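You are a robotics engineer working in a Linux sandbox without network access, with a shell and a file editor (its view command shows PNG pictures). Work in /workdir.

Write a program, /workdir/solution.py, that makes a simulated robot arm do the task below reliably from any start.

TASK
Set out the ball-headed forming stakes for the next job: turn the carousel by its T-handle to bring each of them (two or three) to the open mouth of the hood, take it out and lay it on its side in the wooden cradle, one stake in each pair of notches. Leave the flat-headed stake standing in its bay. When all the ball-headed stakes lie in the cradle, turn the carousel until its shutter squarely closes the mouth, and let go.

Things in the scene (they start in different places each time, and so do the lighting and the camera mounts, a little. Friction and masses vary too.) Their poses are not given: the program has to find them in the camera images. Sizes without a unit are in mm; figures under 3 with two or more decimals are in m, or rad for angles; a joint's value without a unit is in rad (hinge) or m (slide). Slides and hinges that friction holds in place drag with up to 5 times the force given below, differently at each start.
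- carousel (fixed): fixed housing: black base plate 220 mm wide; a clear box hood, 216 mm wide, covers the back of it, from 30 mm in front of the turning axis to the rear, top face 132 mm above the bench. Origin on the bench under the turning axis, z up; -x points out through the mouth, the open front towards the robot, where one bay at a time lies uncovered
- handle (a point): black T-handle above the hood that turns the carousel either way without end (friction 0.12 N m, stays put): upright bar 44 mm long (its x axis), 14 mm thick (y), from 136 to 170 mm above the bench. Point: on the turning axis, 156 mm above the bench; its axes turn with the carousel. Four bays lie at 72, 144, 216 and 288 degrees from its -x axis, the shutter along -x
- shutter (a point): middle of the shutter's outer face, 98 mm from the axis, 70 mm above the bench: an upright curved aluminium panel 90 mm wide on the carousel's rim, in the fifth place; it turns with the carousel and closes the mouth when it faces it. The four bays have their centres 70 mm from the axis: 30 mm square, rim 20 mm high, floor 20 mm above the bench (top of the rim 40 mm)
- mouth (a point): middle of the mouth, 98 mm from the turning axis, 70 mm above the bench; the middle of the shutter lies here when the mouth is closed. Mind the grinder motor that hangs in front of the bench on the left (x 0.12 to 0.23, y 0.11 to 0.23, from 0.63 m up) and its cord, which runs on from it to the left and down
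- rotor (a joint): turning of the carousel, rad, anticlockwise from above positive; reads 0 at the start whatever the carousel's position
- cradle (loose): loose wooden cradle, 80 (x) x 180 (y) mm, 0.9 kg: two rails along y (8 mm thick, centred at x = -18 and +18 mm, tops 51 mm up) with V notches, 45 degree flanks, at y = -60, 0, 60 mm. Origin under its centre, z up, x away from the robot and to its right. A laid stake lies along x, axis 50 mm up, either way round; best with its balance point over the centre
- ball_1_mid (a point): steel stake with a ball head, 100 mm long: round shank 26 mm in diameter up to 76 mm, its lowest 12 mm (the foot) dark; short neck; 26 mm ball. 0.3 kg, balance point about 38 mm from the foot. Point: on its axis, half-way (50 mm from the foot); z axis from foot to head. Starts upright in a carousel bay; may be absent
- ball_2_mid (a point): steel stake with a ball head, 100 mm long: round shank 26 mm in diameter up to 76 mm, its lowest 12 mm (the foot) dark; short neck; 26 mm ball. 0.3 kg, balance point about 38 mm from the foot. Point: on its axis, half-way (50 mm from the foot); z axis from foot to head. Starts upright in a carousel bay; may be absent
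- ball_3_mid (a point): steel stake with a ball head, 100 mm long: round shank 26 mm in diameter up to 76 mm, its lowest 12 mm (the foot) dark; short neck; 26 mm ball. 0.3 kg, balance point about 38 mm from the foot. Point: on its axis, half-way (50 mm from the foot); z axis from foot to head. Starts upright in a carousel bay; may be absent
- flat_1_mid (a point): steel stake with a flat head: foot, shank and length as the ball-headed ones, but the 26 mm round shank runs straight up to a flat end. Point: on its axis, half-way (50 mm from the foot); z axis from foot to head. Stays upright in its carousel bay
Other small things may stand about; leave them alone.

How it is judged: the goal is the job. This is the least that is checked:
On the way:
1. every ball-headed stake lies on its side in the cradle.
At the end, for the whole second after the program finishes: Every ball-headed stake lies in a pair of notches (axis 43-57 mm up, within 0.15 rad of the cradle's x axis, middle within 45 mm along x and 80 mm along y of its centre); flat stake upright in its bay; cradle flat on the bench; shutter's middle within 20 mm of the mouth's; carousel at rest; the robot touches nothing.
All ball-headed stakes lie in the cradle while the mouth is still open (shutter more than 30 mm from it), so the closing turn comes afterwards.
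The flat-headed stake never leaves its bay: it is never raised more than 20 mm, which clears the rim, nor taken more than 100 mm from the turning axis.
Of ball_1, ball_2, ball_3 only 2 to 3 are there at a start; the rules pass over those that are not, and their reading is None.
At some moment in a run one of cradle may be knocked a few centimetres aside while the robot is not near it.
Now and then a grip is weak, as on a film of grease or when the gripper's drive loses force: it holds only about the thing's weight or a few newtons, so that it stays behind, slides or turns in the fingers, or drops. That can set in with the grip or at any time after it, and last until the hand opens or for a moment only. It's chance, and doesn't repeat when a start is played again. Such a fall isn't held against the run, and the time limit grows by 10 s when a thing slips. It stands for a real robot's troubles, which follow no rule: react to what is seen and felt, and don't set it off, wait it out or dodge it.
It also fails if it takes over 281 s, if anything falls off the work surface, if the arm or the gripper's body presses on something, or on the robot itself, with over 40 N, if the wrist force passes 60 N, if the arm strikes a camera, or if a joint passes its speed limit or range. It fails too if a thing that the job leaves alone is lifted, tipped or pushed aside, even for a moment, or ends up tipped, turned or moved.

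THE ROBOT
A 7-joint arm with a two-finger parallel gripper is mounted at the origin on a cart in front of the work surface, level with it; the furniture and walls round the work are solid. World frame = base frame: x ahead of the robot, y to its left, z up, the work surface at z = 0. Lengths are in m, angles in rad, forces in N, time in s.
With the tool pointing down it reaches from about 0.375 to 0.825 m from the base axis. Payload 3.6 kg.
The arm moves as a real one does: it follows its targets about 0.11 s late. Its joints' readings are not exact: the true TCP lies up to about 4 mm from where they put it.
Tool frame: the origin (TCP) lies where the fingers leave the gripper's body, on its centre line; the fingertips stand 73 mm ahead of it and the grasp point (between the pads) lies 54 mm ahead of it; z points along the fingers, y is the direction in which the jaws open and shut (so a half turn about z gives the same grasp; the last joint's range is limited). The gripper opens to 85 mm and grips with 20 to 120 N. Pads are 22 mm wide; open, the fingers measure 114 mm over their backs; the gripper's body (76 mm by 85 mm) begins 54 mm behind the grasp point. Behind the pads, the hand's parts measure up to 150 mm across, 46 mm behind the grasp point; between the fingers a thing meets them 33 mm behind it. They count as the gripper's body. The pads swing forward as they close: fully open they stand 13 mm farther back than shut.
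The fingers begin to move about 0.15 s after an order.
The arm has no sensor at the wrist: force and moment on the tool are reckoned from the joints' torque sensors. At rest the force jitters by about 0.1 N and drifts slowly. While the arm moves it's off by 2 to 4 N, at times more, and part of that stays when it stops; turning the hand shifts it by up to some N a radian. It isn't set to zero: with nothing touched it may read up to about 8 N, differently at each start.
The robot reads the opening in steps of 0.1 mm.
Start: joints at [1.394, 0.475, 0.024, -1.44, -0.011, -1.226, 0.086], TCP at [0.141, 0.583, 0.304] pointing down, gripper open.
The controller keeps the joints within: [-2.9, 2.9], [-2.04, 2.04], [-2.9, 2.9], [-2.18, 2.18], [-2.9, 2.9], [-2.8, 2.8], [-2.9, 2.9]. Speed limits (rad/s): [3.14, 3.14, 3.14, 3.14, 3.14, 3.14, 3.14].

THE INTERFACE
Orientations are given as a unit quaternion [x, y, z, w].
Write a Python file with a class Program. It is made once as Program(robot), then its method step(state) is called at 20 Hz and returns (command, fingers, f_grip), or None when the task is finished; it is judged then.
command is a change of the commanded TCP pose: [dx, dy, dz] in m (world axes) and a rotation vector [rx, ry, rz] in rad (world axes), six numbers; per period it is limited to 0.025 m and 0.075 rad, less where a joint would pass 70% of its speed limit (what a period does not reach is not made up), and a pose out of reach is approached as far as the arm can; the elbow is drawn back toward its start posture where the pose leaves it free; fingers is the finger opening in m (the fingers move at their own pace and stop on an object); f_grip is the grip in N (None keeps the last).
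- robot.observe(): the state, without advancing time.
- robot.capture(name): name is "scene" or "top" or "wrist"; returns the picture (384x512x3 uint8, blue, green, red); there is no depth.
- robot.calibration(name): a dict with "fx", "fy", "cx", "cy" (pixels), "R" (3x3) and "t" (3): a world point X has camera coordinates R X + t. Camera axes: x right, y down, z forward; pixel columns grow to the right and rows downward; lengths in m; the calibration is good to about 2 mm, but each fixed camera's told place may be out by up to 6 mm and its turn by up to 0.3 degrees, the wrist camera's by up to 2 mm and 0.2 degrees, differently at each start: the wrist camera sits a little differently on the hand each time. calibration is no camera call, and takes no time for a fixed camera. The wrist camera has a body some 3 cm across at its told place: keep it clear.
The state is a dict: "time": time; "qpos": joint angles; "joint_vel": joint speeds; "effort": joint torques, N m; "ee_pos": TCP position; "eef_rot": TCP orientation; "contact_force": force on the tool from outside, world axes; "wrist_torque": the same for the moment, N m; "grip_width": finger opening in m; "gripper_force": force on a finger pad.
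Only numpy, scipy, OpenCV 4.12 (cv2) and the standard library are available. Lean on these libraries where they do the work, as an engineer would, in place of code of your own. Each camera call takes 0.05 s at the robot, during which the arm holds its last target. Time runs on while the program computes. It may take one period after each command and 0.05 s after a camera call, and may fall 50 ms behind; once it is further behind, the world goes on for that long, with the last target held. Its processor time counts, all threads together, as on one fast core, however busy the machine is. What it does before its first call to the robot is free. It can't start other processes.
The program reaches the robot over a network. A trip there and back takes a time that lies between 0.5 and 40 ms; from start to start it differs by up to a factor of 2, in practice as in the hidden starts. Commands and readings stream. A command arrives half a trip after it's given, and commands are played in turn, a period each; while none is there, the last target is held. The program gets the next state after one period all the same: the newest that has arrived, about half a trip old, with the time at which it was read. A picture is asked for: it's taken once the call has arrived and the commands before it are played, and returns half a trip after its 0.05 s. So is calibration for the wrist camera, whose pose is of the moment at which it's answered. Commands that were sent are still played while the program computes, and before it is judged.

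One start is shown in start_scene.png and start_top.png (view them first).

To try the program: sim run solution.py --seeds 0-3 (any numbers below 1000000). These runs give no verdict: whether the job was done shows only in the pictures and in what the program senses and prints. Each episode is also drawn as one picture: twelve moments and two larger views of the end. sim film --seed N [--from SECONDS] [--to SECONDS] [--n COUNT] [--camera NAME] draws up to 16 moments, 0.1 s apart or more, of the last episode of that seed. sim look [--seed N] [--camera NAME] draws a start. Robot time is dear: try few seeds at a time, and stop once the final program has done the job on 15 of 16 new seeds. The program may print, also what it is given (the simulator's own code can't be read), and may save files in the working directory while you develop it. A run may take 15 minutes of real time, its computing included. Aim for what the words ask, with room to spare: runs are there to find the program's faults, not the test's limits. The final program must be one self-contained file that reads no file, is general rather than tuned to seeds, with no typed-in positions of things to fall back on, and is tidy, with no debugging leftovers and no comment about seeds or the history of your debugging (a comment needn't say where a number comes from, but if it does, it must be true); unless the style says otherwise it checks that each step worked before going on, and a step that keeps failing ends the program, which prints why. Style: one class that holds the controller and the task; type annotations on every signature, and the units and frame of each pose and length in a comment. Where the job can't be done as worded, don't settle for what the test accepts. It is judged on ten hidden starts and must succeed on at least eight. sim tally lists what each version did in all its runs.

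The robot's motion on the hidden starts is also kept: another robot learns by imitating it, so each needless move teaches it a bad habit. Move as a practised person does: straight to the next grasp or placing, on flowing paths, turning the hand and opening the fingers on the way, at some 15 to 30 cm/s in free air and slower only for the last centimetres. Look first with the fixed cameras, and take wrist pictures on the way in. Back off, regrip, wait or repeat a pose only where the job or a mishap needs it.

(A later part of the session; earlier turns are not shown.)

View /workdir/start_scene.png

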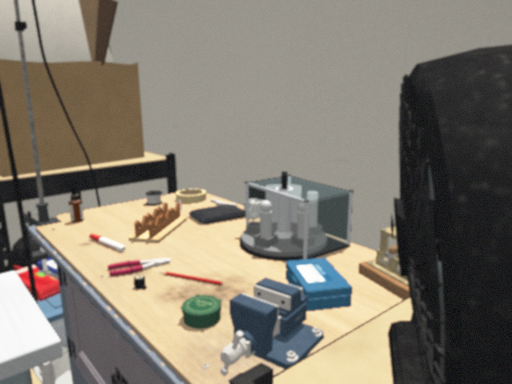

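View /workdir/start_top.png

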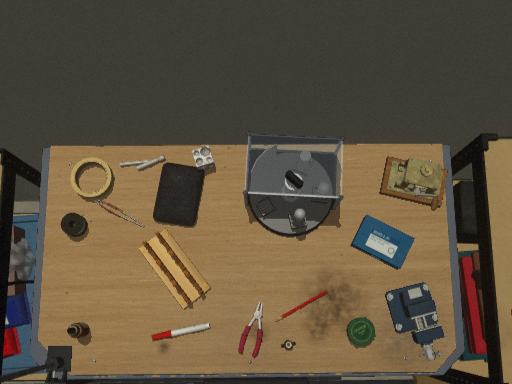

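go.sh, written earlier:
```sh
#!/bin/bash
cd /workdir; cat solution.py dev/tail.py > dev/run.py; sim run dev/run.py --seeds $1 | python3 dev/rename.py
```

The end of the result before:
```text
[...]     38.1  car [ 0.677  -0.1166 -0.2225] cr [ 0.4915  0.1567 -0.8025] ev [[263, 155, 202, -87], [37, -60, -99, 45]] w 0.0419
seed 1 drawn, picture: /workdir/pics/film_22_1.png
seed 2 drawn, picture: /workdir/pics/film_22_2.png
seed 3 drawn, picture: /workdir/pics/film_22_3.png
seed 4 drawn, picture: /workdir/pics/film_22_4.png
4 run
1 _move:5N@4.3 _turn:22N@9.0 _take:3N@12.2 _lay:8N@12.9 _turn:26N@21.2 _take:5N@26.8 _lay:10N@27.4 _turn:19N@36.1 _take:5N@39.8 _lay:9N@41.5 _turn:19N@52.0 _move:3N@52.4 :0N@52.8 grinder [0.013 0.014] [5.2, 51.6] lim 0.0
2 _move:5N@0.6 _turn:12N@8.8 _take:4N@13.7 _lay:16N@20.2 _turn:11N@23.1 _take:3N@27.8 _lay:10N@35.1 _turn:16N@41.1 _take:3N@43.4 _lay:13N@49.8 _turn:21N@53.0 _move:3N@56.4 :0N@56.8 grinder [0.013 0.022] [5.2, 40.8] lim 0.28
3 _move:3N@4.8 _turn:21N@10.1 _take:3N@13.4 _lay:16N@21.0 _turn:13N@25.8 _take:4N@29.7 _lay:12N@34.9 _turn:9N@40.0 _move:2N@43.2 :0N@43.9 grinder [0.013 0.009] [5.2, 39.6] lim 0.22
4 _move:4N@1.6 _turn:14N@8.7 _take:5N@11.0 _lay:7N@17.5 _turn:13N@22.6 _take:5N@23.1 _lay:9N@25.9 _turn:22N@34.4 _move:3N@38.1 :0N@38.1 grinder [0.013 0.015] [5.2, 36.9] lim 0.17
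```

```bash
cd /workdir && cat -n solution.py | sed -n 1,330p
```

```bash
cd /workdir && cat -n solution.py | sed -n 331,700p; cat dev/tail.py dev/go.sh dev/fake.py dev/show.py
```

```text
     1	"""Lays the ball-headed stakes of the carousel in the cradle and closes the shutter.
     2	
     3	Lengths are in m, angles in rad, forces in N, times in s. "World" is the robot's base frame.
     4	  hand pose   [x, y, z, spin, lean_x, lean_y], world: the grasp point; the heading of the tool's
     5	              x axis (the camera's side), not wrapped, so that it follows the last joint; and the
     6	              angle by which the wrist leans from the vertical towards +x and +y.
     7	  bench pose  [x, y, yaw], world: a thing's origin on the bench and the heading of its x axis.
     8	"""
     9	import itertools
    10	from typing import Any, Callable, Generator, Optional, Sequence
    11	
    12	import cv2
    13	import numpy as np
    14	from scipy.interpolate import BSpline
    15	from scipy.spatial.transform import Rotation
    16	
    17	Array = np.ndarray
    18	View = dict[str, Any]  # a camera's calibration with its picture and the maps made from it
    19	Motion = Generator[Array, None, Any]  # yields one command a period
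    20	
    21	# Robot
    22	PERIOD = 0.05  # s
    23	GRASP_AHEAD = 0.054  # m, TCP to grasp point along tool z
    24	SPEED, CREEP = 0.29, 0.06  # m/s, in free air and on the last centimetres
    25	SPIN_RATE, TURN_RATE = 1.42, 1.1  # rad/s, in free air and with the handle
    26	ACCELERATION, CORNERING = 0.55, 1.2  # m/s^2, along and across the path
    27	SPIN_LIMIT = 2.68  # rad, spin of the upright hand that the last joint allows with a margin
    28	CRASH_FORCE = 30.0  # N
    29	
    30	# Carousel (its own frame)
    31	BAY_RADIUS, BAY_PITCH = 0.070, 2 * np.pi / 5  # m, rad
    32	SHUTTER, BAYS = 0, (1, 2, 3, 4)  # places, anticlockwise
    33	HANDLE_HEIGHT, HANDLE_THICKNESS = 0.162, 0.014  # m: grasp point above the bench; bar
    34	# Where a place is brought, in rad anticlockwise from the middle of the mouth: (least, aim, most).
    35	# The hand comes from the right, so bay 4 goes further to take the shutter out of its way.
    36	STOPS = {0: (-0.05, 0.0, 0.05), 1: (-0.05, 0.1, 0.45), 2: (-0.05, 0.1, 0.45),
    37	         3: (-0.05, 0.1, 0.45), 4: (0.33, 0.42, 0.5)}
    38	
    39	# Stake (m along its axis from the foot)
    40	RADIUS, SHANK, BALL_CENTRE, LENGTH, BALANCE = 0.013, 0.076, 0.087, 0.100, 0.038
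    41	FLOOR = 0.020  # m, foot above the bench in a bay
    42	HOLD = 0.070  # m from the foot: where the tool's axis crosses the stake's
    43	HOLD_AHEAD = 0.005  # m, that crossing ahead of the grasp point along tool z
    44	HOLD_ANGLE = np.radians(55)  # between the tool's axis and the stake's
    45	SIDE_ANGLE = 0.72  # rad, approach right of the carousel's front; straight on is inside the reach
    46	
    47	# Cradle (its own frame)
    48	NOTCHES = (-0.06, 0.0, 0.06)  # m along y
    49	LAID_HEIGHT = 0.050  # m, axis of a laid stake
    50	LAID_BALANCE = 0.008  # m along x: off centre just enough for the fingers to clear the rail
    51	
    52	# Hand poses that lead from the start to the bench. The grinder's motor, shaft and pole bar the
    53	# direct way, so the arm leans back, turns over its own base and unfolds on their right.
    54	ROUND_THE_GRINDER = np.array([
    55	    [0.05, 0.31, 0.37, 1.48, 0.06, 0.15], [0.03, 0.12, 0.51, 1.48, 0.06, -0.01],
    56	    [0.08, -0.09, 0.44, 0.50, 0.09, -0.29], [0.01, -0.06, 0.49, -2.08, -0.48, 0.11],
    57	    [0.30, -0.20, 0.38, -1.78, 0.20, -0.85]])
    58	
    59	
    60	class Program:
    61	    """Controller and task. Motions are generators that yield one command a period."""
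    62	
    63	    def __init__(self, robot: Any) -> None:
    64	        self.robot = robot
    65	        self.job = self._job()
    66	        self.state: dict[str, Any] = {}
    67	        self.pose = np.zeros(6)  # commanded hand pose
    68	        self.speed = 0.0  # m/s along the commanded path
    69	        self.opening, self.grip = 0.085, 60.0  # m, N
    70	        self.mount = np.eye(4)  # wrist camera to tool frame, m
    71	        self.carousel = np.zeros(3)  # bench pose of the rotor; the shutter lies along its -x
    72	        self.hood_yaw = 0.0  # rad, world
    73	        self.cradle = np.zeros(3)  # bench pose
    74	        self.top_error = np.zeros(3)  # bench pose by the wrist camera less that by the top camera
    75	        self.evidence = np.zeros((5, 2))  # for each place: a stake is there; its head is flat
    76	        self.taken: set[int] = set()
    77	        self.laid = 0
    78	        self.handle_solid = np.vstack([
    79	            self._grid([-0.022, 0.022], [-0.004, 0.004], [0.138, 0.168]),
    80	            self._grid([-0.019, 0.019], [-0.007, 0.007], [0.136, 0.170])])  # m, rotor frame
    81	        self.ball_solid = np.vstack([
    82	            self._rings(RADIUS * np.cos(a), [FLOOR + BALL_CENTRE + RADIUS * np.sin(a)])
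    83	            for a in np.linspace(-1.5, 1.5, 11)])  # m, about a bay's centre on the bench
    84	
    85	    def step(self, state: dict[str, Any]) -> Optional[tuple[Array, float, float]]:
    86	        self.state = state
    87	        try:
    88	            return next(self.job), self.opening, self.grip
    89	        except StopIteration:
    90	            return None
    91	        except RuntimeError as error:
    92	            print(f"stopped at {state['time']:.1f} s: {error}")
    93	            return None
    94	
    95	    # ------------------------------------------------------------------ task
    96	
    97	    def _job(self) -> Motion:
    98	        self._survey()
    99	        lookout = np.r_[self.carousel[:2] + [-0.04, -0.05], 0.27, -1.5, -0.2, -0.45]
   100	        yield from self._move(*ROUND_THE_GRINDER, lookout, arrive=CREEP)
   101	        self._look_at_carousel(first=True)
   102	        for _ in range(12):
   103	            place, grip_spin, turn = self._plan()
   104	            if turn:
   105	                yield from self._turn(grip_spin, turn)
   106	            if place == SHUTTER:
   107	                yield from self._move(self._shifted(self.pose, up=0.07, lean=(0.15, -0.2)))
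   108	                return
   109	            if (yield from self._take(place)):
   110	                yield from self._lay()
   111	        raise RuntimeError("the job does not come to an end")
   112	
   113	    def _balls(self) -> list[int]:
   114	        """The bays that most likely still hold a ball-headed stake."""
   115	        left = [bay for bay in BAYS if bay not in self.taken]
   116	        there, flat = self.evidence.T
   117	        empty = min(left, key=lambda bay: there[bay])
   118	        if there[empty] < 0 and len(left) > 1:
   119	            left.remove(empty)
   120	        left.remove(max(left, key=lambda bay: flat[bay]))
   121	        return left
   122	
   123	    def _plan(self) -> tuple[int, float, float]:
   124	        """First step of the order with the least turning: place, spin to grip at, turn (rad)."""
   125	        best = (np.inf, (SHUTTER, 0.0, 0.0))
   126	        for order in itertools.permutations(self._balls()):
   127	            rotor, spin, total, steps = self.carousel[2], self.pose[3], 0.0, []
   128	            for place in (*order, SHUTTER):
   129	                cost, grip_spin, turn = self._best_turn(place, rotor, spin)
   130	                steps.append((place, grip_spin, turn))
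   131	                rotor, spin, total = rotor + turn, self.cradle[2] + np.pi, total + cost
   132	            best = min(best, (total, steps[0]))
   133	        return best[1]
   134	
   135	    def _best_turn(self, place: int, rotor: float, spin: float) -> tuple[float, float, float]:
   136	        """Cost, spin to grip at and turn (rad, world) that bring a place to the mouth."""
   137	        least, aim, most = STOPS[place]
   138	        offset = self._wrap(rotor + place * BAY_PITCH - self.hood_yaw)
   139	        onward = 0.0 if place == SHUTTER else 1.0
   140	        take_spin = self._approach_heading() - np.pi
   141	        if least <= offset <= most:
   142	            return onward * abs(spin - take_spin), spin, 0.0
   143	        short = self._wrap(aim - offset)
   144	        options = [(0.0, short), (0.0, short - np.copysign(2 * np.pi, short)),
   145	                   (10.0, float(np.clip(short, -2.0, 2.0)))]  # the last needs a second grip
   146	        return min((extra + 1.5 + 1.3 * abs(grip - spin) + 1.3 * abs(turn)
   147	                    + onward * abs(grip + turn - take_spin) + 3 * max(0.0, max(spin, grip) - min(grip, grip + turn) - 3.2), grip, turn)
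   148	                   for extra, turn in options for grip in self._wrap(rotor) + np.pi * np.arange(-1, 2)
   149	                   if max(abs(grip), abs(grip + turn)) < SPIN_LIMIT)
   150	
   151	    def _approach_heading(self) -> float:
   152	        """World heading (rad) in which the fingers point when they take a stake."""
   153	        return (self.hood_yaw + np.arctan2(self.carousel[1], self.carousel[0])) / 2 + SIDE_ANGLE
   154	
   155	    def _turn(self, spin: float, turn: float) -> Motion:
   156	        """Grips the handle with the hand at `spin` and turns it by `turn` (rad, world)."""
   157	        start = self.pose
   158	        hold = np.r_[self.carousel[:2], HANDLE_HEIGHT, spin, 0.0, 0.0]
   159	        # The wrist leans out and to the right while it is high: that keeps the elbow off the motor.
   160	        via = [self._shifted(hold, up=0.075, lean=(0.2, -0.2))]
   161	        if start[2] < 0.2:
   162	            via[:0] = [self._shifted(start, back=0.05, up=0.015),
   163	                       np.r_[(start + 0.35 * (hold - start))[:2], 0.23,
   164	                             start[3] + 0.4 * (spin - start[3]), 0.4, -0.45]]
   165	        self.opening = 0.040
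   166	        yield from self._move(*via, self._shifted(hold, up=0.035, lean=(0.12, -0.12)), arrive=CREEP)
   167	        self._look_at_carousel()
   168	        spin += self._wrap(2 * (self.carousel[2] - spin)) / 2
   169	        yield from self._move(np.r_[self.carousel[:2], HANDLE_HEIGHT, spin, 0.0, 0.0])
   170	        yield from self._wait(2)
   171	        free = self.state["contact_force"].copy()
   172	        yield from self._close(80.0)
   173	        yielded = np.zeros(6)  # m, world: how far the hand has given way to the turning axis
   174	        path = self._timed([self.pose, self.pose + [0, 0, 0, turn, 0, 0]], 0.0, SPEED, TURN_RATE)
   175	        for pose in (*path, *[path[-1]] * 3):
   176	            push = (self.state["contact_force"] - free)[:2]
   177	            yielded[:2] += 1.5e-5 * push * max(0.0, 1 - 3.0 / (np.linalg.norm(push) + 1e-6))
   178	            yield self._command(pose + yielded)
   179	        self.carousel[2] += turn
   180	        yield from self._open(0.042)
   181	
   182	    def _take(self, bay: int) -> Motion:
   183	        """Takes the stake out of the bay at the mouth; returns whether the fingers hold it."""
   184	        start, hold = self.pose, self._hold_pose(self._bay_centre(bay))
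   185	        near = self._shifted(hold, back=0.04, up=0.02)
   186	        spin = hold[3] - start[3]
   187	        via = [np.r_[hold[:3] + [-0.04, -0.06, 0.10], start[3] + 0.8 * spin, -0.2, -0.85],
   188	               self._shifted(near, back=0.02, up=0.015)]
   189	        if start[2] < 0.2:
   190	            via[:0] = [self._shifted(start, up=0.045, lean=(0.1, -0.15)),
   191	                       np.r_[start[:3] + [-0.01, -0.01, 0.06], start[3] + 0.25 * spin, 0.0, -0.5]]
   192	        self.opening = 0.042
   193	        yield from self._move(*via, near, arrive=CREEP)
   194	        centre = self._look_at_stake(bay)
   195	        yield from self._move(self._hold_pose(centre), top=0.12)
   196	        yield from self._close(100.0)
   197	        self.taken.add(bay)
   198	        return True
   199	
   200	    def _hold_pose(self, centre: Array) -> Array:
   201	        """Hand pose that holds a stake standing in a bay at `centre` (m, world xy)."""
   202	        heading = self._approach_heading()
   203	        pose = np.r_[centre, FLOOR + HOLD, heading - np.pi, -HOLD_ANGLE * self._unit(heading)]
   204	        return self._shifted(pose, back=HOLD_AHEAD)
   205	
   206	    def _lay_pose(self) -> Array:
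   207	        """Hand pose that holds the stake in the next pair of notches, head along the cradle's +x."""
   208	        point = np.array([[LAID_BALANCE + HOLD - BALANCE, NOTCHES[self.laid], LAID_HEIGHT]])
   209	        pose = np.r_[self._place(self.cradle, point)[0], self.cradle[2] + np.pi,
   210	                     (np.pi / 2 - HOLD_ANGLE) * self._unit(self.cradle[2])]
   211	        return self._shifted(pose, back=HOLD_AHEAD)
   212	
   213	    def _lay(self) -> Motion:
   214	        """Carries the held stake to the cradle, lowers it into its notches and lets go."""
   215	        self.cradle = self._find_cradle(self._view("top"))[0] + self.top_error
   216	        start, goal = self.pose, self._lay_pose()
   217	        lifted, spin = self._shifted(start, up=0.04), goal[3] - start[3]
   218	        midway = np.r_[start[:2] + [-0.07, 0.04], 0.19, start[3] + 0.3 * spin, -0.2, -0.8]
   219	        over = np.r_[0.6 * goal[:2] + 0.4 * midway[:2], 0.2, start[3] + 0.8 * spin, 0.25, -0.65]
   220	        near = self._shifted(goal, up=0.04)
   221	        yield from self._move(lifted, self._shifted(lifted, back=0.04, up=0.01), midway, over,
   222	                              self._shifted(near, back=0.015, up=0.035), near, arrive=CREEP)
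   223	        seen, _ = self._fit_cradle(self._view("wrist"), self.cradle, 0.015)
   224	        self.top_error += seen - self.cradle
   225	        self.cradle = seen
   226	        goal = self._lay_pose()
   227	        yield from self._move(self._shifted(goal, up=0.02), self._shifted(goal, up=0.008),
   228	                              top=0.1, arrive=0.025)
   229	        free = self.state["contact_force"][2]
   230	        while self.pose[2] > goal[2] - 0.008 and self.state["contact_force"][2] - free < 4.0:
   231	            yield self._command(self._shifted(self.pose, up=-0.02 * PERIOD))
   232	        self.speed = 0.0
   233	        yield from self._open(0.040)
   234	        self.laid += 1
   235	
   236	    # ---------------------------------------------------------------- motion
   237	
   238	    def _move(self, *via: Array, top: float = SPEED, arrive: float = 0.0) -> Motion:
   239	        """Follows the spline that the hand poses `via` span; `top` and `arrive` are in m/s."""
   240	        free = self.state["contact_force"].copy()
   241	        for pose in self._timed([self.pose, *via], arrive, top, SPIN_RATE):
   242	            if np.linalg.norm(self.state["contact_force"] - free) > CRASH_FORCE:
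   243	                raise RuntimeError("the hand ran into something")
   244	            yield self._command(pose)
   245	        self.speed = arrive
   246	
   247	    def _timed(self, poses: Sequence[Array], arrive: float, top: float, rate: float) -> Array:
   248	        """One hand pose a period along a spline, within `top` m/s and `rate` rad/s."""
   249	        degree = min(3, len(poses) - 1)
   250	        knots = np.r_[[0] * degree, np.linspace(0, 1, len(poses) - degree + 1), [1] * degree]
   251	        path = BSpline(knots, np.array(poses), degree)(np.linspace(0, 1, 200))
   252	        turns, moves = self._rotation(path), np.diff(path[:, :3], axis=0)
   253	        steps = np.maximum(np.linalg.norm(moves, axis=1),
   254	                           (turns[1:] * turns[:-1].inv()).magnitude() * SPEED / rate) + 1e-9
   255	        bend = np.linalg.norm(np.diff(moves / steps[:, None], axis=0), axis=1) / steps[1:]
   256	        caps = np.r_[self.speed, np.minimum(top, np.sqrt(CORNERING / (bend + 1e-9))), arrive]
   257	        along = np.r_[0, np.cumsum(steps)]
   258	        speeds = np.sqrt((caps ** 2 + 2 * ACCELERATION * np.abs(along[:, None] - along)).min(axis=1))
   259	        times = np.r_[0, np.cumsum(2 * steps / (speeds[1:] + speeds[:-1]))]
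   260	        ticks = np.linspace(0, times[-1], int(np.ceil(times[-1] / PERIOD)) + 1)[1:]
   261	        return np.stack([np.interp(ticks, times, column) for column in path.T], axis=1)
   262	
   263	    def _command(self, pose: Array) -> Array:
   264	        """The change of TCP pose (m, rad, world) from the commanded hand pose to `pose`."""
   265	        old, new = self._rotation(self.pose), self._rotation(pose)
   266	        ahead = [0.0, 0.0, GRASP_AHEAD]
   267	        shift = pose[:3] - new.apply(ahead) - self.pose[:3] + old.apply(ahead)
   268	        self.pose = pose
   269	        return np.r_[shift, (new * old.inv()).as_rotvec()]
   270	
   271	    def _wait(self, periods: int) -> Motion:
   272	        for _ in range(periods):
   273	            yield np.zeros(6)
   274	
   275	    def _close(self, force: float) -> Motion:
   276	        """Closes the fingers with `force` (N) until they have stopped."""
   277	        self.opening, self.grip = 0.0, force
   278	        yield from self._wait(5)
   279	        for _ in range(30):
   280	            width = self.state["grip_width"]
   281	            yield from self._wait(1)
   282	            if width - self.state["grip_width"] < 0.0004:
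   283	                return
   284	
   285	    def _open(self, opening: float) -> Motion:
   286	        """Opens the fingers to `opening` (m) and waits until they have let go."""
   287	        clear = min(self.state["grip_width"] + 0.007, opening - 0.003)
   288	        self.opening = opening
   289	        for _ in range(30):
   290	            yield from self._wait(1)
   291	            if self.state["grip_width"] > clear:
   292	                return
   293	        raise RuntimeError("the fingers do not open")
   294	
   295	    def _measured_pose(self) -> Array:
   296	        """The hand pose by the joints' readings, its spin taken nearest the commanded one."""
   297	        tool = Rotation.from_quat(self.state["eef_rot"])
   298	        wrist = -tool.apply([0.0, 0.0, 1.0])
   299	        lean = wrist[:2] / np.sinc(np.arccos(np.clip(wrist[2], -1, 1)) / np.pi)
   300	        pose = np.r_[self.state["ee_pos"] - GRASP_AHEAD * wrist, self.pose[3], lean]
   301	        pose[3] -= (self._rotation(pose).inv() * tool).as_rotvec()[2]
   302	        return pose
   303	
   304	    @staticmethod
   305	    def _rotation(pose: Array) -> Rotation:
   306	        """Tool to world for one or many hand poses."""
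   307	        zero = np.zeros_like(pose[..., 3])
   308	        lean = Rotation.from_rotvec(np.stack([-pose[..., 5], pose[..., 4], zero], axis=-1))
   309	        half = pose[..., 3] / 2
   310	        return lean * Rotation.from_quat(np.stack([np.cos(half), np.sin(half), zero, zero], axis=-1))
   311	
   312	    def _shifted(self, pose: Array, back: float = 0.0, up: float = 0.0,
   313	                 lean: Sequence[float] = (0.0, 0.0)) -> Array:
   314	        """A hand pose drawn `back` along the tool (m), raised by `up` (m) and leant on (rad)."""
   315	        return pose + np.r_[self._rotation(pose).apply([0.0, 0.0, -back]) + [0, 0, up], 0.0, lean]
   316	
   317	    # ------------------------------------------------------------ perception
   318	
   319	    def _survey(self) -> None:
   320	        """Finds the carousel, its contents and the cradle with the fixed cameras."""
   321	        self.pose = self._measured_pose()
   322	        top, scene, wrist = self._view("top"), self._view("scene"), self.robot.calibration("wrist")
   323	        to_tool = Rotation.from_quat(self.state["eef_rot"]).as_matrix().T
   324	        self.mount[:3, :3] = to_tool @ wrist["R"].T
   325	        self.mount[:3, 3] = to_tool @ (-wrist["R"].T @ wrist["t"] - self.state["ee_pos"])
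   326	
   327	        # The carousel is a grey disc in the wood's colour; on it lies the dark bar of the handle.
   328	        wood = cv2.GaussianBlur(np.clip(self._tint(top, 0), 0, 0.6), (0, 0), 1.5)
   329	        disc = np.vstack([self._arc(0.1, 1.4, 0.01), self._arc(0.06, 3.0, 0.05)])
   330	        rough, _ = self._search(self._contrast(top, wood, self._arc(0.122, 1.4, 0.0), disc),
```

```text
   331	                                [0.55, 0.0, 0.0], [0.25, 0.4, 0.0], [0.01, 0.01, 1.0], 2)
   332	        along, light = np.linspace(-0.019, 0.019, 9), np.log(top["grey"] + 6)
   333	        beside = np.vstack([self._grid(along, [-0.012, 0.012], [0.16]),
   334	                            self._grid([-0.027, 0.027], [-0.004, 0.0, 0.004], [0.16])])
   335	        bar = self._contrast(top, light, beside, self._grid(along, [-0.004, 0.004], [0.165]))
   336	        rough, _ = self._search(bar, rough, [0.021, 0.021, 1.6], [0.003, 0.003, 0.15], 2)
   337	        handle, score = self._fit_handle(top, rough, 0.003, 0.1)
   338	        if score < 0.5:
   339	            raise RuntimeError("the carousel's handle is not to be seen")
   340	
   341	        across = np.linspace(-0.1, 0.1, 30)  # the bright front bar of the hood
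   342	        front = self._contrast(top, light, self._grid([-0.030], across, [0.132]),
   343	                               self._grid([-0.036, -0.024], across, [0.132]))
   344	        self.hood_yaw = self._search(front, [*handle[:2], 0.0], [0.006, 0.0, 0.7],
   345	                                     [0.002, 1.0, 0.02], 3)[0][2]
   346	        self.carousel = max((handle, handle + [0, 0, np.pi]), key=lambda pose: self._fit_layout(top, pose))
   347	        self._weigh_bays(top)
   348	        self._align(scene)
   349	        self._weigh_bays(scene)
   350	        self.cradle, score = self._find_cradle(top)
   351	        if score < 0.3:
   352	            raise RuntimeError("the cradle is not to be seen")
   353	
   354	    def _look_at_carousel(self, first: bool = False) -> None:
   355	        """Refines the rotor's pose and the bays' contents with a wrist picture."""
   356	        view = self._view("wrist")
   357	        seen, score = self._fit_handle(view, self.carousel, 0.015 if first else 0.006, 0.2)
   358	        if score < 0.5:
   359	            raise RuntimeError("the handle is not where it was")
   360	        if first:
   361	            self.top_error[:2] = (seen - self.carousel)[:2]
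   362	        self.carousel = seen
   363	        self._weigh_bays(view)
   364	
   365	    def _look_at_stake(self, bay: int) -> Array:
   366	        """Centre (m, world xy) of the stake in the bay at the mouth, by a wrist picture."""
   367	        view = self._view("wrist")
   368	        across = np.r_[self._unit(self._approach_heading() + np.pi / 2), 0.0]
   369	        poses = np.r_[self._bay_centre(bay), 0.0] + np.arange(-0.01, 0.0101, 0.0005)[:, None] * across
   370	        points, normals, _ = self._outline(view, poses[len(poses) // 2], self._rings(RADIUS, [0.04, 0.096]))
   371	        side = (points[:, 2] > 0.045) & (points[:, 2] < 0.092)
   372	        score = self._edges(view, poses, points[side], normals[side], 0.3).mean(axis=1)
   373	        return poses[score.argmax(), :2]
   374	
   375	    def _bay_centre(self, bay: int, rotor: Optional[Array] = None) -> Array:
   376	        """World xy (m) of a bay for the rotor's bench pose, by default the present one."""
   377	        rotor = self.carousel if rotor is None else rotor
   378	        return rotor[:2] - BAY_RADIUS * self._unit(rotor[2] + bay * BAY_PITCH)
   379	
   380	    def _fit_handle(self, view: View, pose: Array, reach: float, swing: float) -> tuple[Array, float]:
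   381	        """Bench pose of the handle within `reach` (m) and `swing` (rad) of `pose`, and its score."""
   382	        span, step = np.array([reach, reach, swing]), np.array([0.0015, 0.0015, 0.05])
   383	        for _ in range(2):
   384	            points, normals, _ = self._outline(view, pose, self.handle_solid)
   385	            pose, score = self._search(
   386	                lambda poses: np.tanh((self._sample(view, view["gradient"], self._place(poses, points))
   387	                                       * normals).sum(axis=2)).mean(axis=1), pose, span, step, 1)
   388	            span, step = step, step / 2
   389	        return pose, score
   390	
   391	    def _align(self, view: View) -> None:
   392	        """Shifts a fixed camera's principal point so that it shows the handle where it is."""
   393	        points, normals, _ = self._outline(view, self.carousel, self.handle_solid)
   394	        pixels = self._project(view, self._place(self.carousel, points))
   395	        shift, _ = self._search(
   396	            lambda shifts: np.tanh((cv2.remap(view["gradient"], np.float32(pixels + shifts[:, None]), None,
   397	                                              cv2.INTER_LINEAR) * normals).sum(axis=2)).mean(axis=1),
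   398	            [0.0, 0.0], [9.0, 9.0], [1.0, 1.0], 2)
   399	        view["cx"], view["cy"] = view["cx"] + shift[0], view["cy"] + shift[1]
   400	
   401	    def _fit_layout(self, view: View, rotor: Array) -> float:
   402	        """How well the shutter's rim and the stakes show for a bench pose of the rotor."""
   403	        rim = self._arc(0.097, 0.44, 0.12)
   404	        tangents = np.gradient(self._project(view, self._place(rotor, rim)), axis=0)
   405	        normals = tangents[:, ::-1] * [1, -1] / np.linalg.norm(tangents, axis=1, keepdims=True)
   406	        poses = rotor + self._grid([-0.002, 0.0, 0.002], [-0.002, 0.0, 0.002], [0.0])
   407	        shutter = self._edges(view, poses, rim, normals).mean(axis=1).max()
   408	        return 100 * shutter + sum(self._stake_scores(view, rotor, bay).max() for bay in BAYS)
   409	
   410	    def _weigh_bays(self, view: View) -> None:
   411	        for bay in set(BAYS) - self.taken:
   412	            ball, flat = self._stake_scores(view, self.carousel, bay)
   413	            self.evidence[bay] += max(ball, flat), flat - ball
   414	
   415	    def _stake_scores(self, view: View, rotor: Array, bay: int) -> Array:
   416	        """Pixels of outline that speak for a ball-headed and for a flat-headed stake in a bay."""
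   417	        centre = np.r_[self._bay_centre(bay, rotor), 0.0]
   418	        poses = centre + self._grid(*[np.linspace(-0.003, 0.003, 5)] * 2, [0.0])
   419	        scores = []
   420	        for parts in ([self.ball_solid, self._rings(RADIUS, [0.05, FLOOR + SHANK])],
   421	                      [self._rings(RADIUS, [0.05, FLOOR + LENGTH])]):
   422	            total = np.zeros(len(poses))
   423	            for solid in parts:
   424	                points, normals, spacing = self._outline(view, centre, solid)
   425	                keep = points[:, 2] > 0.06
   426	                total += (self._edges(view, poses, points[keep], normals[keep]) - 0.25).sum(axis=1) * spacing
   427	            scores.append(total.max())
   428	        return np.array(scores)
   429	
   430	    def _rail_map(self, view: View) -> Array:
   431	        """+1 on the rails' red-brown wood, -1 on other wood and 0 on anything else."""
   432	        red, wooden = self._tint(view, 1), (self._tint(view, 0) > 0.25) & (view["grey"] > 25)
   433	        red -= np.median(red[::4, ::4][wooden[::4, ::4]])
   434	        return np.float32(np.clip((red - 0.12) / 0.08, -1, 1) * (wooden & (red < 0.6)))
   435	
   436	    def _find_cradle(self, view: View) -> tuple[Array, float]:
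   437	        """Bench pose of the cradle anywhere in a top picture, and its score."""
   438	        rails = self._rail_map(view)
   439	        ys = np.linspace(-0.08, 0.08, 7)
   440	        spots = self._lift(view, 2.0 * np.argwhere(rails[::2, ::2] > 0.5)[:, ::-1], 0.04)[:, :2]
   441	        spots = spots[(np.linalg.norm(spots, axis=1) < 0.8) & (np.abs(spots[:, 1]) < 0.45)]
   442	        spots = spots[::len(spots) // 500 + 1]
   443	        poses = np.vstack([np.c_[spots + 0.018 * self._unit(yaw), np.full(len(spots), yaw)]
   444	                           for yaw in np.arange(-2.3, 0.8, 0.12)])
   445	        round_about = np.vstack([self._grid([-0.036, 0.0, 0.036], ys[::2], [0.04]),
   446	                                 self._grid([-0.018, 0.018], [-0.11, -0.1, 0.1, 0.11], [0.04])])
   447	        lines = self._contrast(view, cv2.blur(rails, (3, 3)), self._grid([-0.018, 0.018], ys, [0.04]), round_about)
   448	        rough, _ = self._search(lines, poses[lines(poses).argmax()], [0.048, 0.048, 0.08],
   449	                                [0.004, 0.004, 0.04], 0)
   450	        return self._fit_cradle(view, rough, 0.012)
   451	
   452	    def _fit_cradle(self, view: View, pose: Array, reach: float) -> tuple[Array, float]:
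   453	        """Bench pose of the cradle within `reach` (m) of `pose`, and its score (1 at best)."""
   454	        rails = self._rail_map(view)
   455	        ys = [-0.085, *[y + d for y in NOTCHES for d in (-0.0184, 0.0, 0.0184)], 0.085, 0.085, -0.085]
   456	        zs = [0.050, *[0.050, 0.0316, 0.050] * 3, 0.050, 0.010, 0.010]
   457	        faces = [np.c_[np.full(13, x), ys, zs] for x in np.outer([-1, 1], np.linspace(0.015, 0.021, 4)).ravel()]
   458	        span, step = np.array([reach, reach, 0.1]), np.array([0.004, 0.004, 0.05])
   459	        for width in (11, 5):  # pixels of border round the drawn rails
   460	            mask = np.zeros(rails.shape, np.uint8)
   461	            for face in faces:
   462	                cv2.fillPoly(mask, [np.int32(16 * self._project(view, self._place(pose, face)))], 1, shift=4)
   463	            kernel = np.ones((2 * width + 1,) * 2, np.uint8)
   464	            parts = []
   465	            for region in (mask - cv2.erode(mask, kernel), cv2.dilate(mask, kernel) - mask):
   466	                pixels = np.argwhere(region)[:, ::-1]
   467	                points = self._lift(view, pixels[::max(1, len(pixels) // 300)], 0.035) - np.r_[pose[:2], 0]
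   468	                parts.append(self._place(np.array([0.0, 0.0, -pose[2]]), points))
   469	            pose, score = self._search(self._contrast(view, rails, *parts), pose, span, step, 2)
   470	            span, step = np.array([0.003, 0.003, 0.03]), np.array([0.0015, 0.0015, 0.015])
   471	        return pose, score / 2
   472	
   473	    # ------------------------------------------------------- picture helpers
   474	
   475	    def _view(self, name: str) -> View:
   476	        """Takes a picture. The wrist camera's pose is the mean of those just before and after."""
   477	        before = self.robot.observe()
   478	        picture = cv2.GaussianBlur(np.float32(self.robot.capture(name)), (0, 0), 0.8)
   479	        if name == "wrist":
   480	            after = self.robot.observe()
   481	            tool = Rotation.from_quat([before["eef_rot"], after["eef_rot"]]).mean().as_matrix()
   482	            centre = (before["ee_pos"] + after["ee_pos"]) / 2 + tool @ self.mount[:3, 3]
   483	            to_camera = (tool @ self.mount[:3, :3]).T
   484	            self.lens = getattr(self, "lens", None) or self.robot.calibration(name)
   485	            view = dict(self.lens, R=to_camera, t=-to_camera @ centre)
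   486	        else:
   487	            view = dict(self.robot.calibration(name))
   488	        grey = cv2.cvtColor(picture, cv2.COLOR_BGR2GRAY)
   489	        root = np.sqrt(grey + 4)  # evens out the noise between light and shade
   490	        gradient = cv2.merge([cv2.Scharr(root, -1, 1, 0), cv2.Scharr(root, -1, 0, 1)]) / 32
   491	        return dict(view, picture=picture, grey=grey, gradient=gradient)
   492	
   493	    @staticmethod
   494	    def _tint(view: View, channel: int) -> Array:
   495	        """Log ratio of red to another channel, which shadows leave nearly unchanged."""
   496	        return np.log((view["picture"][..., 2] + 4) / (view["picture"][..., channel] + 4))
   497	
   498	    @staticmethod
   499	    def _project(view: View, points: Array) -> Array:
   500	        """Pixels of world points (m)."""
   501	        seen = np.float32(points) @ np.float32(view["R"].T) + np.float32(view["t"])
   502	        return (seen[..., :2] / seen[..., 2:] * np.float32([view["fx"], view["fy"]])
   503	                + np.float32([view["cx"], view["cy"]]))
   504	
   505	    @staticmethod
   506	    def _lift(view: View, pixels: Array, height: float) -> Array:
   507	        """World points (m) that pixels show at `height` (m) above the bench."""
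   508	        rays = np.c_[(pixels - [view["cx"], view["cy"]]) / [view["fx"], view["fy"]],
   509	                     np.ones(len(pixels))] @ view["R"]
   510	        centre = -view["R"].T @ view["t"]
   511	        return centre + rays * (height - centre[2]) / rays[:, 2:]
   512	
   513	    def _sample(self, view: View, image: Array, points: Array) -> Array:
   514	        """Values of a map at rows of world points (m)."""
   515	        return cv2.remap(image, self._project(view, points), None, cv2.INTER_LINEAR)
   516	
   517	    def _contrast(self, view: View, image: Array, high: Array, low: Array) -> Callable[[Array], Array]:
   518	        """Score of bench poses: a map's mean at a thing's points `high` less that at `low` (m)."""
   519	        return lambda poses: (self._sample(view, image, self._place(poses, high)).mean(axis=1)
   520	                              - self._sample(view, image, self._place(poses, low)).mean(axis=1))
   521	
   522	    def _edges(self, view: View, poses: Array, points: Array, normals: Array, faint: float = 0.05) -> Array:
   523	        """For each bench pose and point (m, thing's frame): +1 on an edge so oriented, -1 across."""
   524	        gradient = self._sample(view, view["gradient"], self._place(poses, points))
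   525	        power = (gradient ** 2).sum(axis=2)
   526	        return (2 * (gradient * normals).sum(axis=2) ** 2 - power) / (power + faint ** 2)
   527	
   528	    def _outline(self, view: View, pose: Array, solid: Array) -> tuple[Array, Array, float]:
   529	        """Silhouette of a convex solid: points (m, its frame), outward normals, spacing (pixels)."""
   530	        pixels = self._project(view, self._place(pose, solid))
   531	        hull = cv2.convexHull(pixels, returnPoints=False).ravel()
   532	        hull = np.r_[hull, hull[0]]
   533	        sides = np.diff(pixels[hull], axis=0)
   534	        along = np.r_[0, np.cumsum(np.linalg.norm(sides, axis=1))]
   535	        count = int(np.clip(along[-1] / 1.5, 16, 90))
   536	        marks = (np.arange(count) + 0.5) * along[-1] / count
   537	        normals = sides[np.searchsorted(along, marks) - 1][:, ::-1] * [1, -1]
   538	        return (np.stack([np.interp(marks, along, column) for column in solid[hull].T], axis=1),
   539	                np.float32(normals / np.linalg.norm(normals, axis=1, keepdims=True)), along[-1] / count)
   540	
   541	    def _search(self, score: Callable[[Array], Array], centre: Sequence[float], span: Sequence[float],
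   542	                step: Sequence[float], halvings: int) -> tuple[Array, float]:
   543	        """Best point and score on a grid that is narrowed round the best, `halvings` times."""
   544	        for _ in range(halvings + 1):
   545	            grid = centre + self._grid(*[np.arange(-round(a / b), round(a / b) + 1) * b
   546	                                         for a, b in zip(span, step)])
   547	            scores = score(grid)
   548	            centre, span, step = grid[scores.argmax()], np.minimum(span, step), np.divide(step, 2)
   549	        return centre, float(scores.max())
   550	
   551	    # ------------------------------------------------------ geometry helpers
   552	
   553	    @staticmethod
   554	    def _place(poses: Array, points: Array) -> Array:
   555	        """World positions (m) of a thing's points (m, its frame) for one or many bench poses."""
   556	        x, y, yaw = np.float32(poses).T[..., None]
   557	        cos, sin, (u, v, w) = np.cos(yaw), np.sin(yaw), np.float32(points).T
   558	        return np.stack([x + cos * u - sin * v, y + sin * u + cos * v, 0 * x + w], axis=-1)
   559	
   560	    @staticmethod
   561	    def _grid(*axes: Sequence[float]) -> Array:
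   562	        return np.stack(np.meshgrid(*axes, indexing="ij"), axis=-1).reshape(-1, len(axes))
   563	
   564	    @staticmethod
   565	    def _arc(radius: float, half_angle: float, height: float, count: int = 16) -> Array:
   566	        """Points (m) on a level arc about the z axis, `half_angle` (rad) either side of -x."""
   567	        angles = np.linspace(-half_angle, half_angle, count)
   568	        return np.c_[-radius * np.cos(angles), radius * np.sin(angles), np.full(count, height)]
   569	
   570	    def _rings(self, radius: float, heights: Sequence[float]) -> Array:
   571	        """Points (m) on level circles about the z axis."""
   572	        return np.vstack([self._arc(radius, np.pi * 23 / 24, height, 24) for height in heights])
   573	
   574	    @staticmethod
   575	    def _unit(heading: float) -> Array:
   576	        return np.array([np.cos(heading), np.sin(heading)])
   577	
   578	    @staticmethod
   579	    def _wrap(angle: float) -> float:
   580	        return (angle + np.pi) % (2 * np.pi) - np.pi

# ---- dev wrapper
import pickle as _pk, time as _tm, inspect as _ins, traceback as _tb
_Core=Program
class _Rob:
    def __init__(s,r): s.r=r; s.last=None
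    def __getattr__(s,n): return getattr(s.r,n)
    def capture(s,n): s.last=s.r.capture(n); return s.last
class Program(_Core):
    def __init__(s,robot):
        super().__init__(_Rob(robot)); s.f=f'/workdir/data/run_{_tm.time_ns()}.pkl'; s.log=[]; s.phase=''; s.fh=open(s.f,'wb'); print(s.f)
    def _view(s,name):
        t=s.robot.observe()['time'];v=super()._view(name)
        _pk.dump(('pic',dict(name=name,t=t,im=s.robot.last,k={a:v[a] for a in('R','t','fx','fy','cx','cy')},by=_ins.stack(0)[1].function,carousel=s.carousel.copy(),hood=s.hood_yaw,cradle=s.cradle.copy(),taken=set(s.taken),laid=s.laid,pose=s.pose.copy(),st=s.robot.observe(),mount=s.mount.copy())),s.fh)
        return v
    def step(s,st):
        try: r=super().step(st)
        except Exception: _tb.print_exc(file=__import__('sys').stdout); r=None
        g=s.job;names=[]
        while g is not None and getattr(g,'gi_frame',None): names.append(f'{g.gi_code.co_name}'); g=g.gi_yieldfrom
        ph='/'.join(names[1:3])
        _pk.dump(('st',(st,s.pose.copy(),ph,s.opening)),s.fh);s.fh.flush()
        top=names[1] if len(names)>1 else ''
        if top!=s.phase:
            s.phase=top;print(f"{st['time']:.1f} {top} car {s.carousel.round(4)} cr {s.cradle.round(4)} ev {s.evidence[1:].T.round().astype(int).tolist()} w {st['grip_width']:.4f}")
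        return r
#!/bin/bash
cd /workdir; cat solution.py dev/tail.py > dev/run.py; sim run dev/run.py --seeds $1 | python3 dev/rename.py
import sys;sys.path.insert(0,'/workdir')
from geo import *
import solution,importlib
def loadrun(s):
    f=open(f'/workdir/data/run{s}.pkl','rb');L=[];P=[]
    while True:
        try:k,v=pickle.load(f)
        except Exception:break
        (L if k=='st' else P).append(v)
    return L,P
class Fake:
    def __init__(s,d): s.d=d
    def capture(s,n): return s.d[n][0]
    def calibration(s,n): return s.d[n][1]
    def observe(s): return s.d['st']
def mkview(p):
    P=solution.Program(Fake({'top':(p['im'],p['k']),'st':p['st']}));return P._view('top')
if __name__=='__main__':
  import time
  for s in range(12):
    d=load(f'probe{s}');P=solution.Program(Fake(d));P.state=d['st'];t=time.time();P._survey();print(s,round(time.time()-t,2),P.carousel,round(P.hood_yaw,3),P.cradle,P._find_cradle(P._view('top'))[1],P.evidence[1:].T.round().tolist(),P._balls(),P._plan(),P.pose[3])
from fake import *
s=sys.argv[1];L,P=loadrun(s)
ims=[]
for p in P:
    if p['name']=='wrist':
        im=p['im'].copy();cv2.putText(im,f"{p['t']:.1f} {p['by']}",(5,15),0,.5,(0,0,255),1);ims.append(im)
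cv2.imwrite('pics/ma.png',grid(ims,4))
if len(sys.argv)>2:
  np.set_printoptions(precision=1)
  for i,(st,pose,ph,op) in enumerate(L):
    if any(a<=st['time']<=b for a,b in zip(map(float,sys.argv[2::2]),map(float,sys.argv[3::2]))):
        R=solution.Program._rotation(L[i-3][1]);e=st['ee_pos']-(L[i-3][1][:3]-R.apply([0,0,.054]))
        print(f"{st['time']:.2f} {ph:14s} z {pose[2]*1e3:.1f} spin {pose[3]:.2f} err",e*1e3,'F',st['contact_force'],'M',(st['wrist_torque']*10),f"w {st['grip_width']*1e3:.1f} g {st['gripper_force']:.0f}")
```

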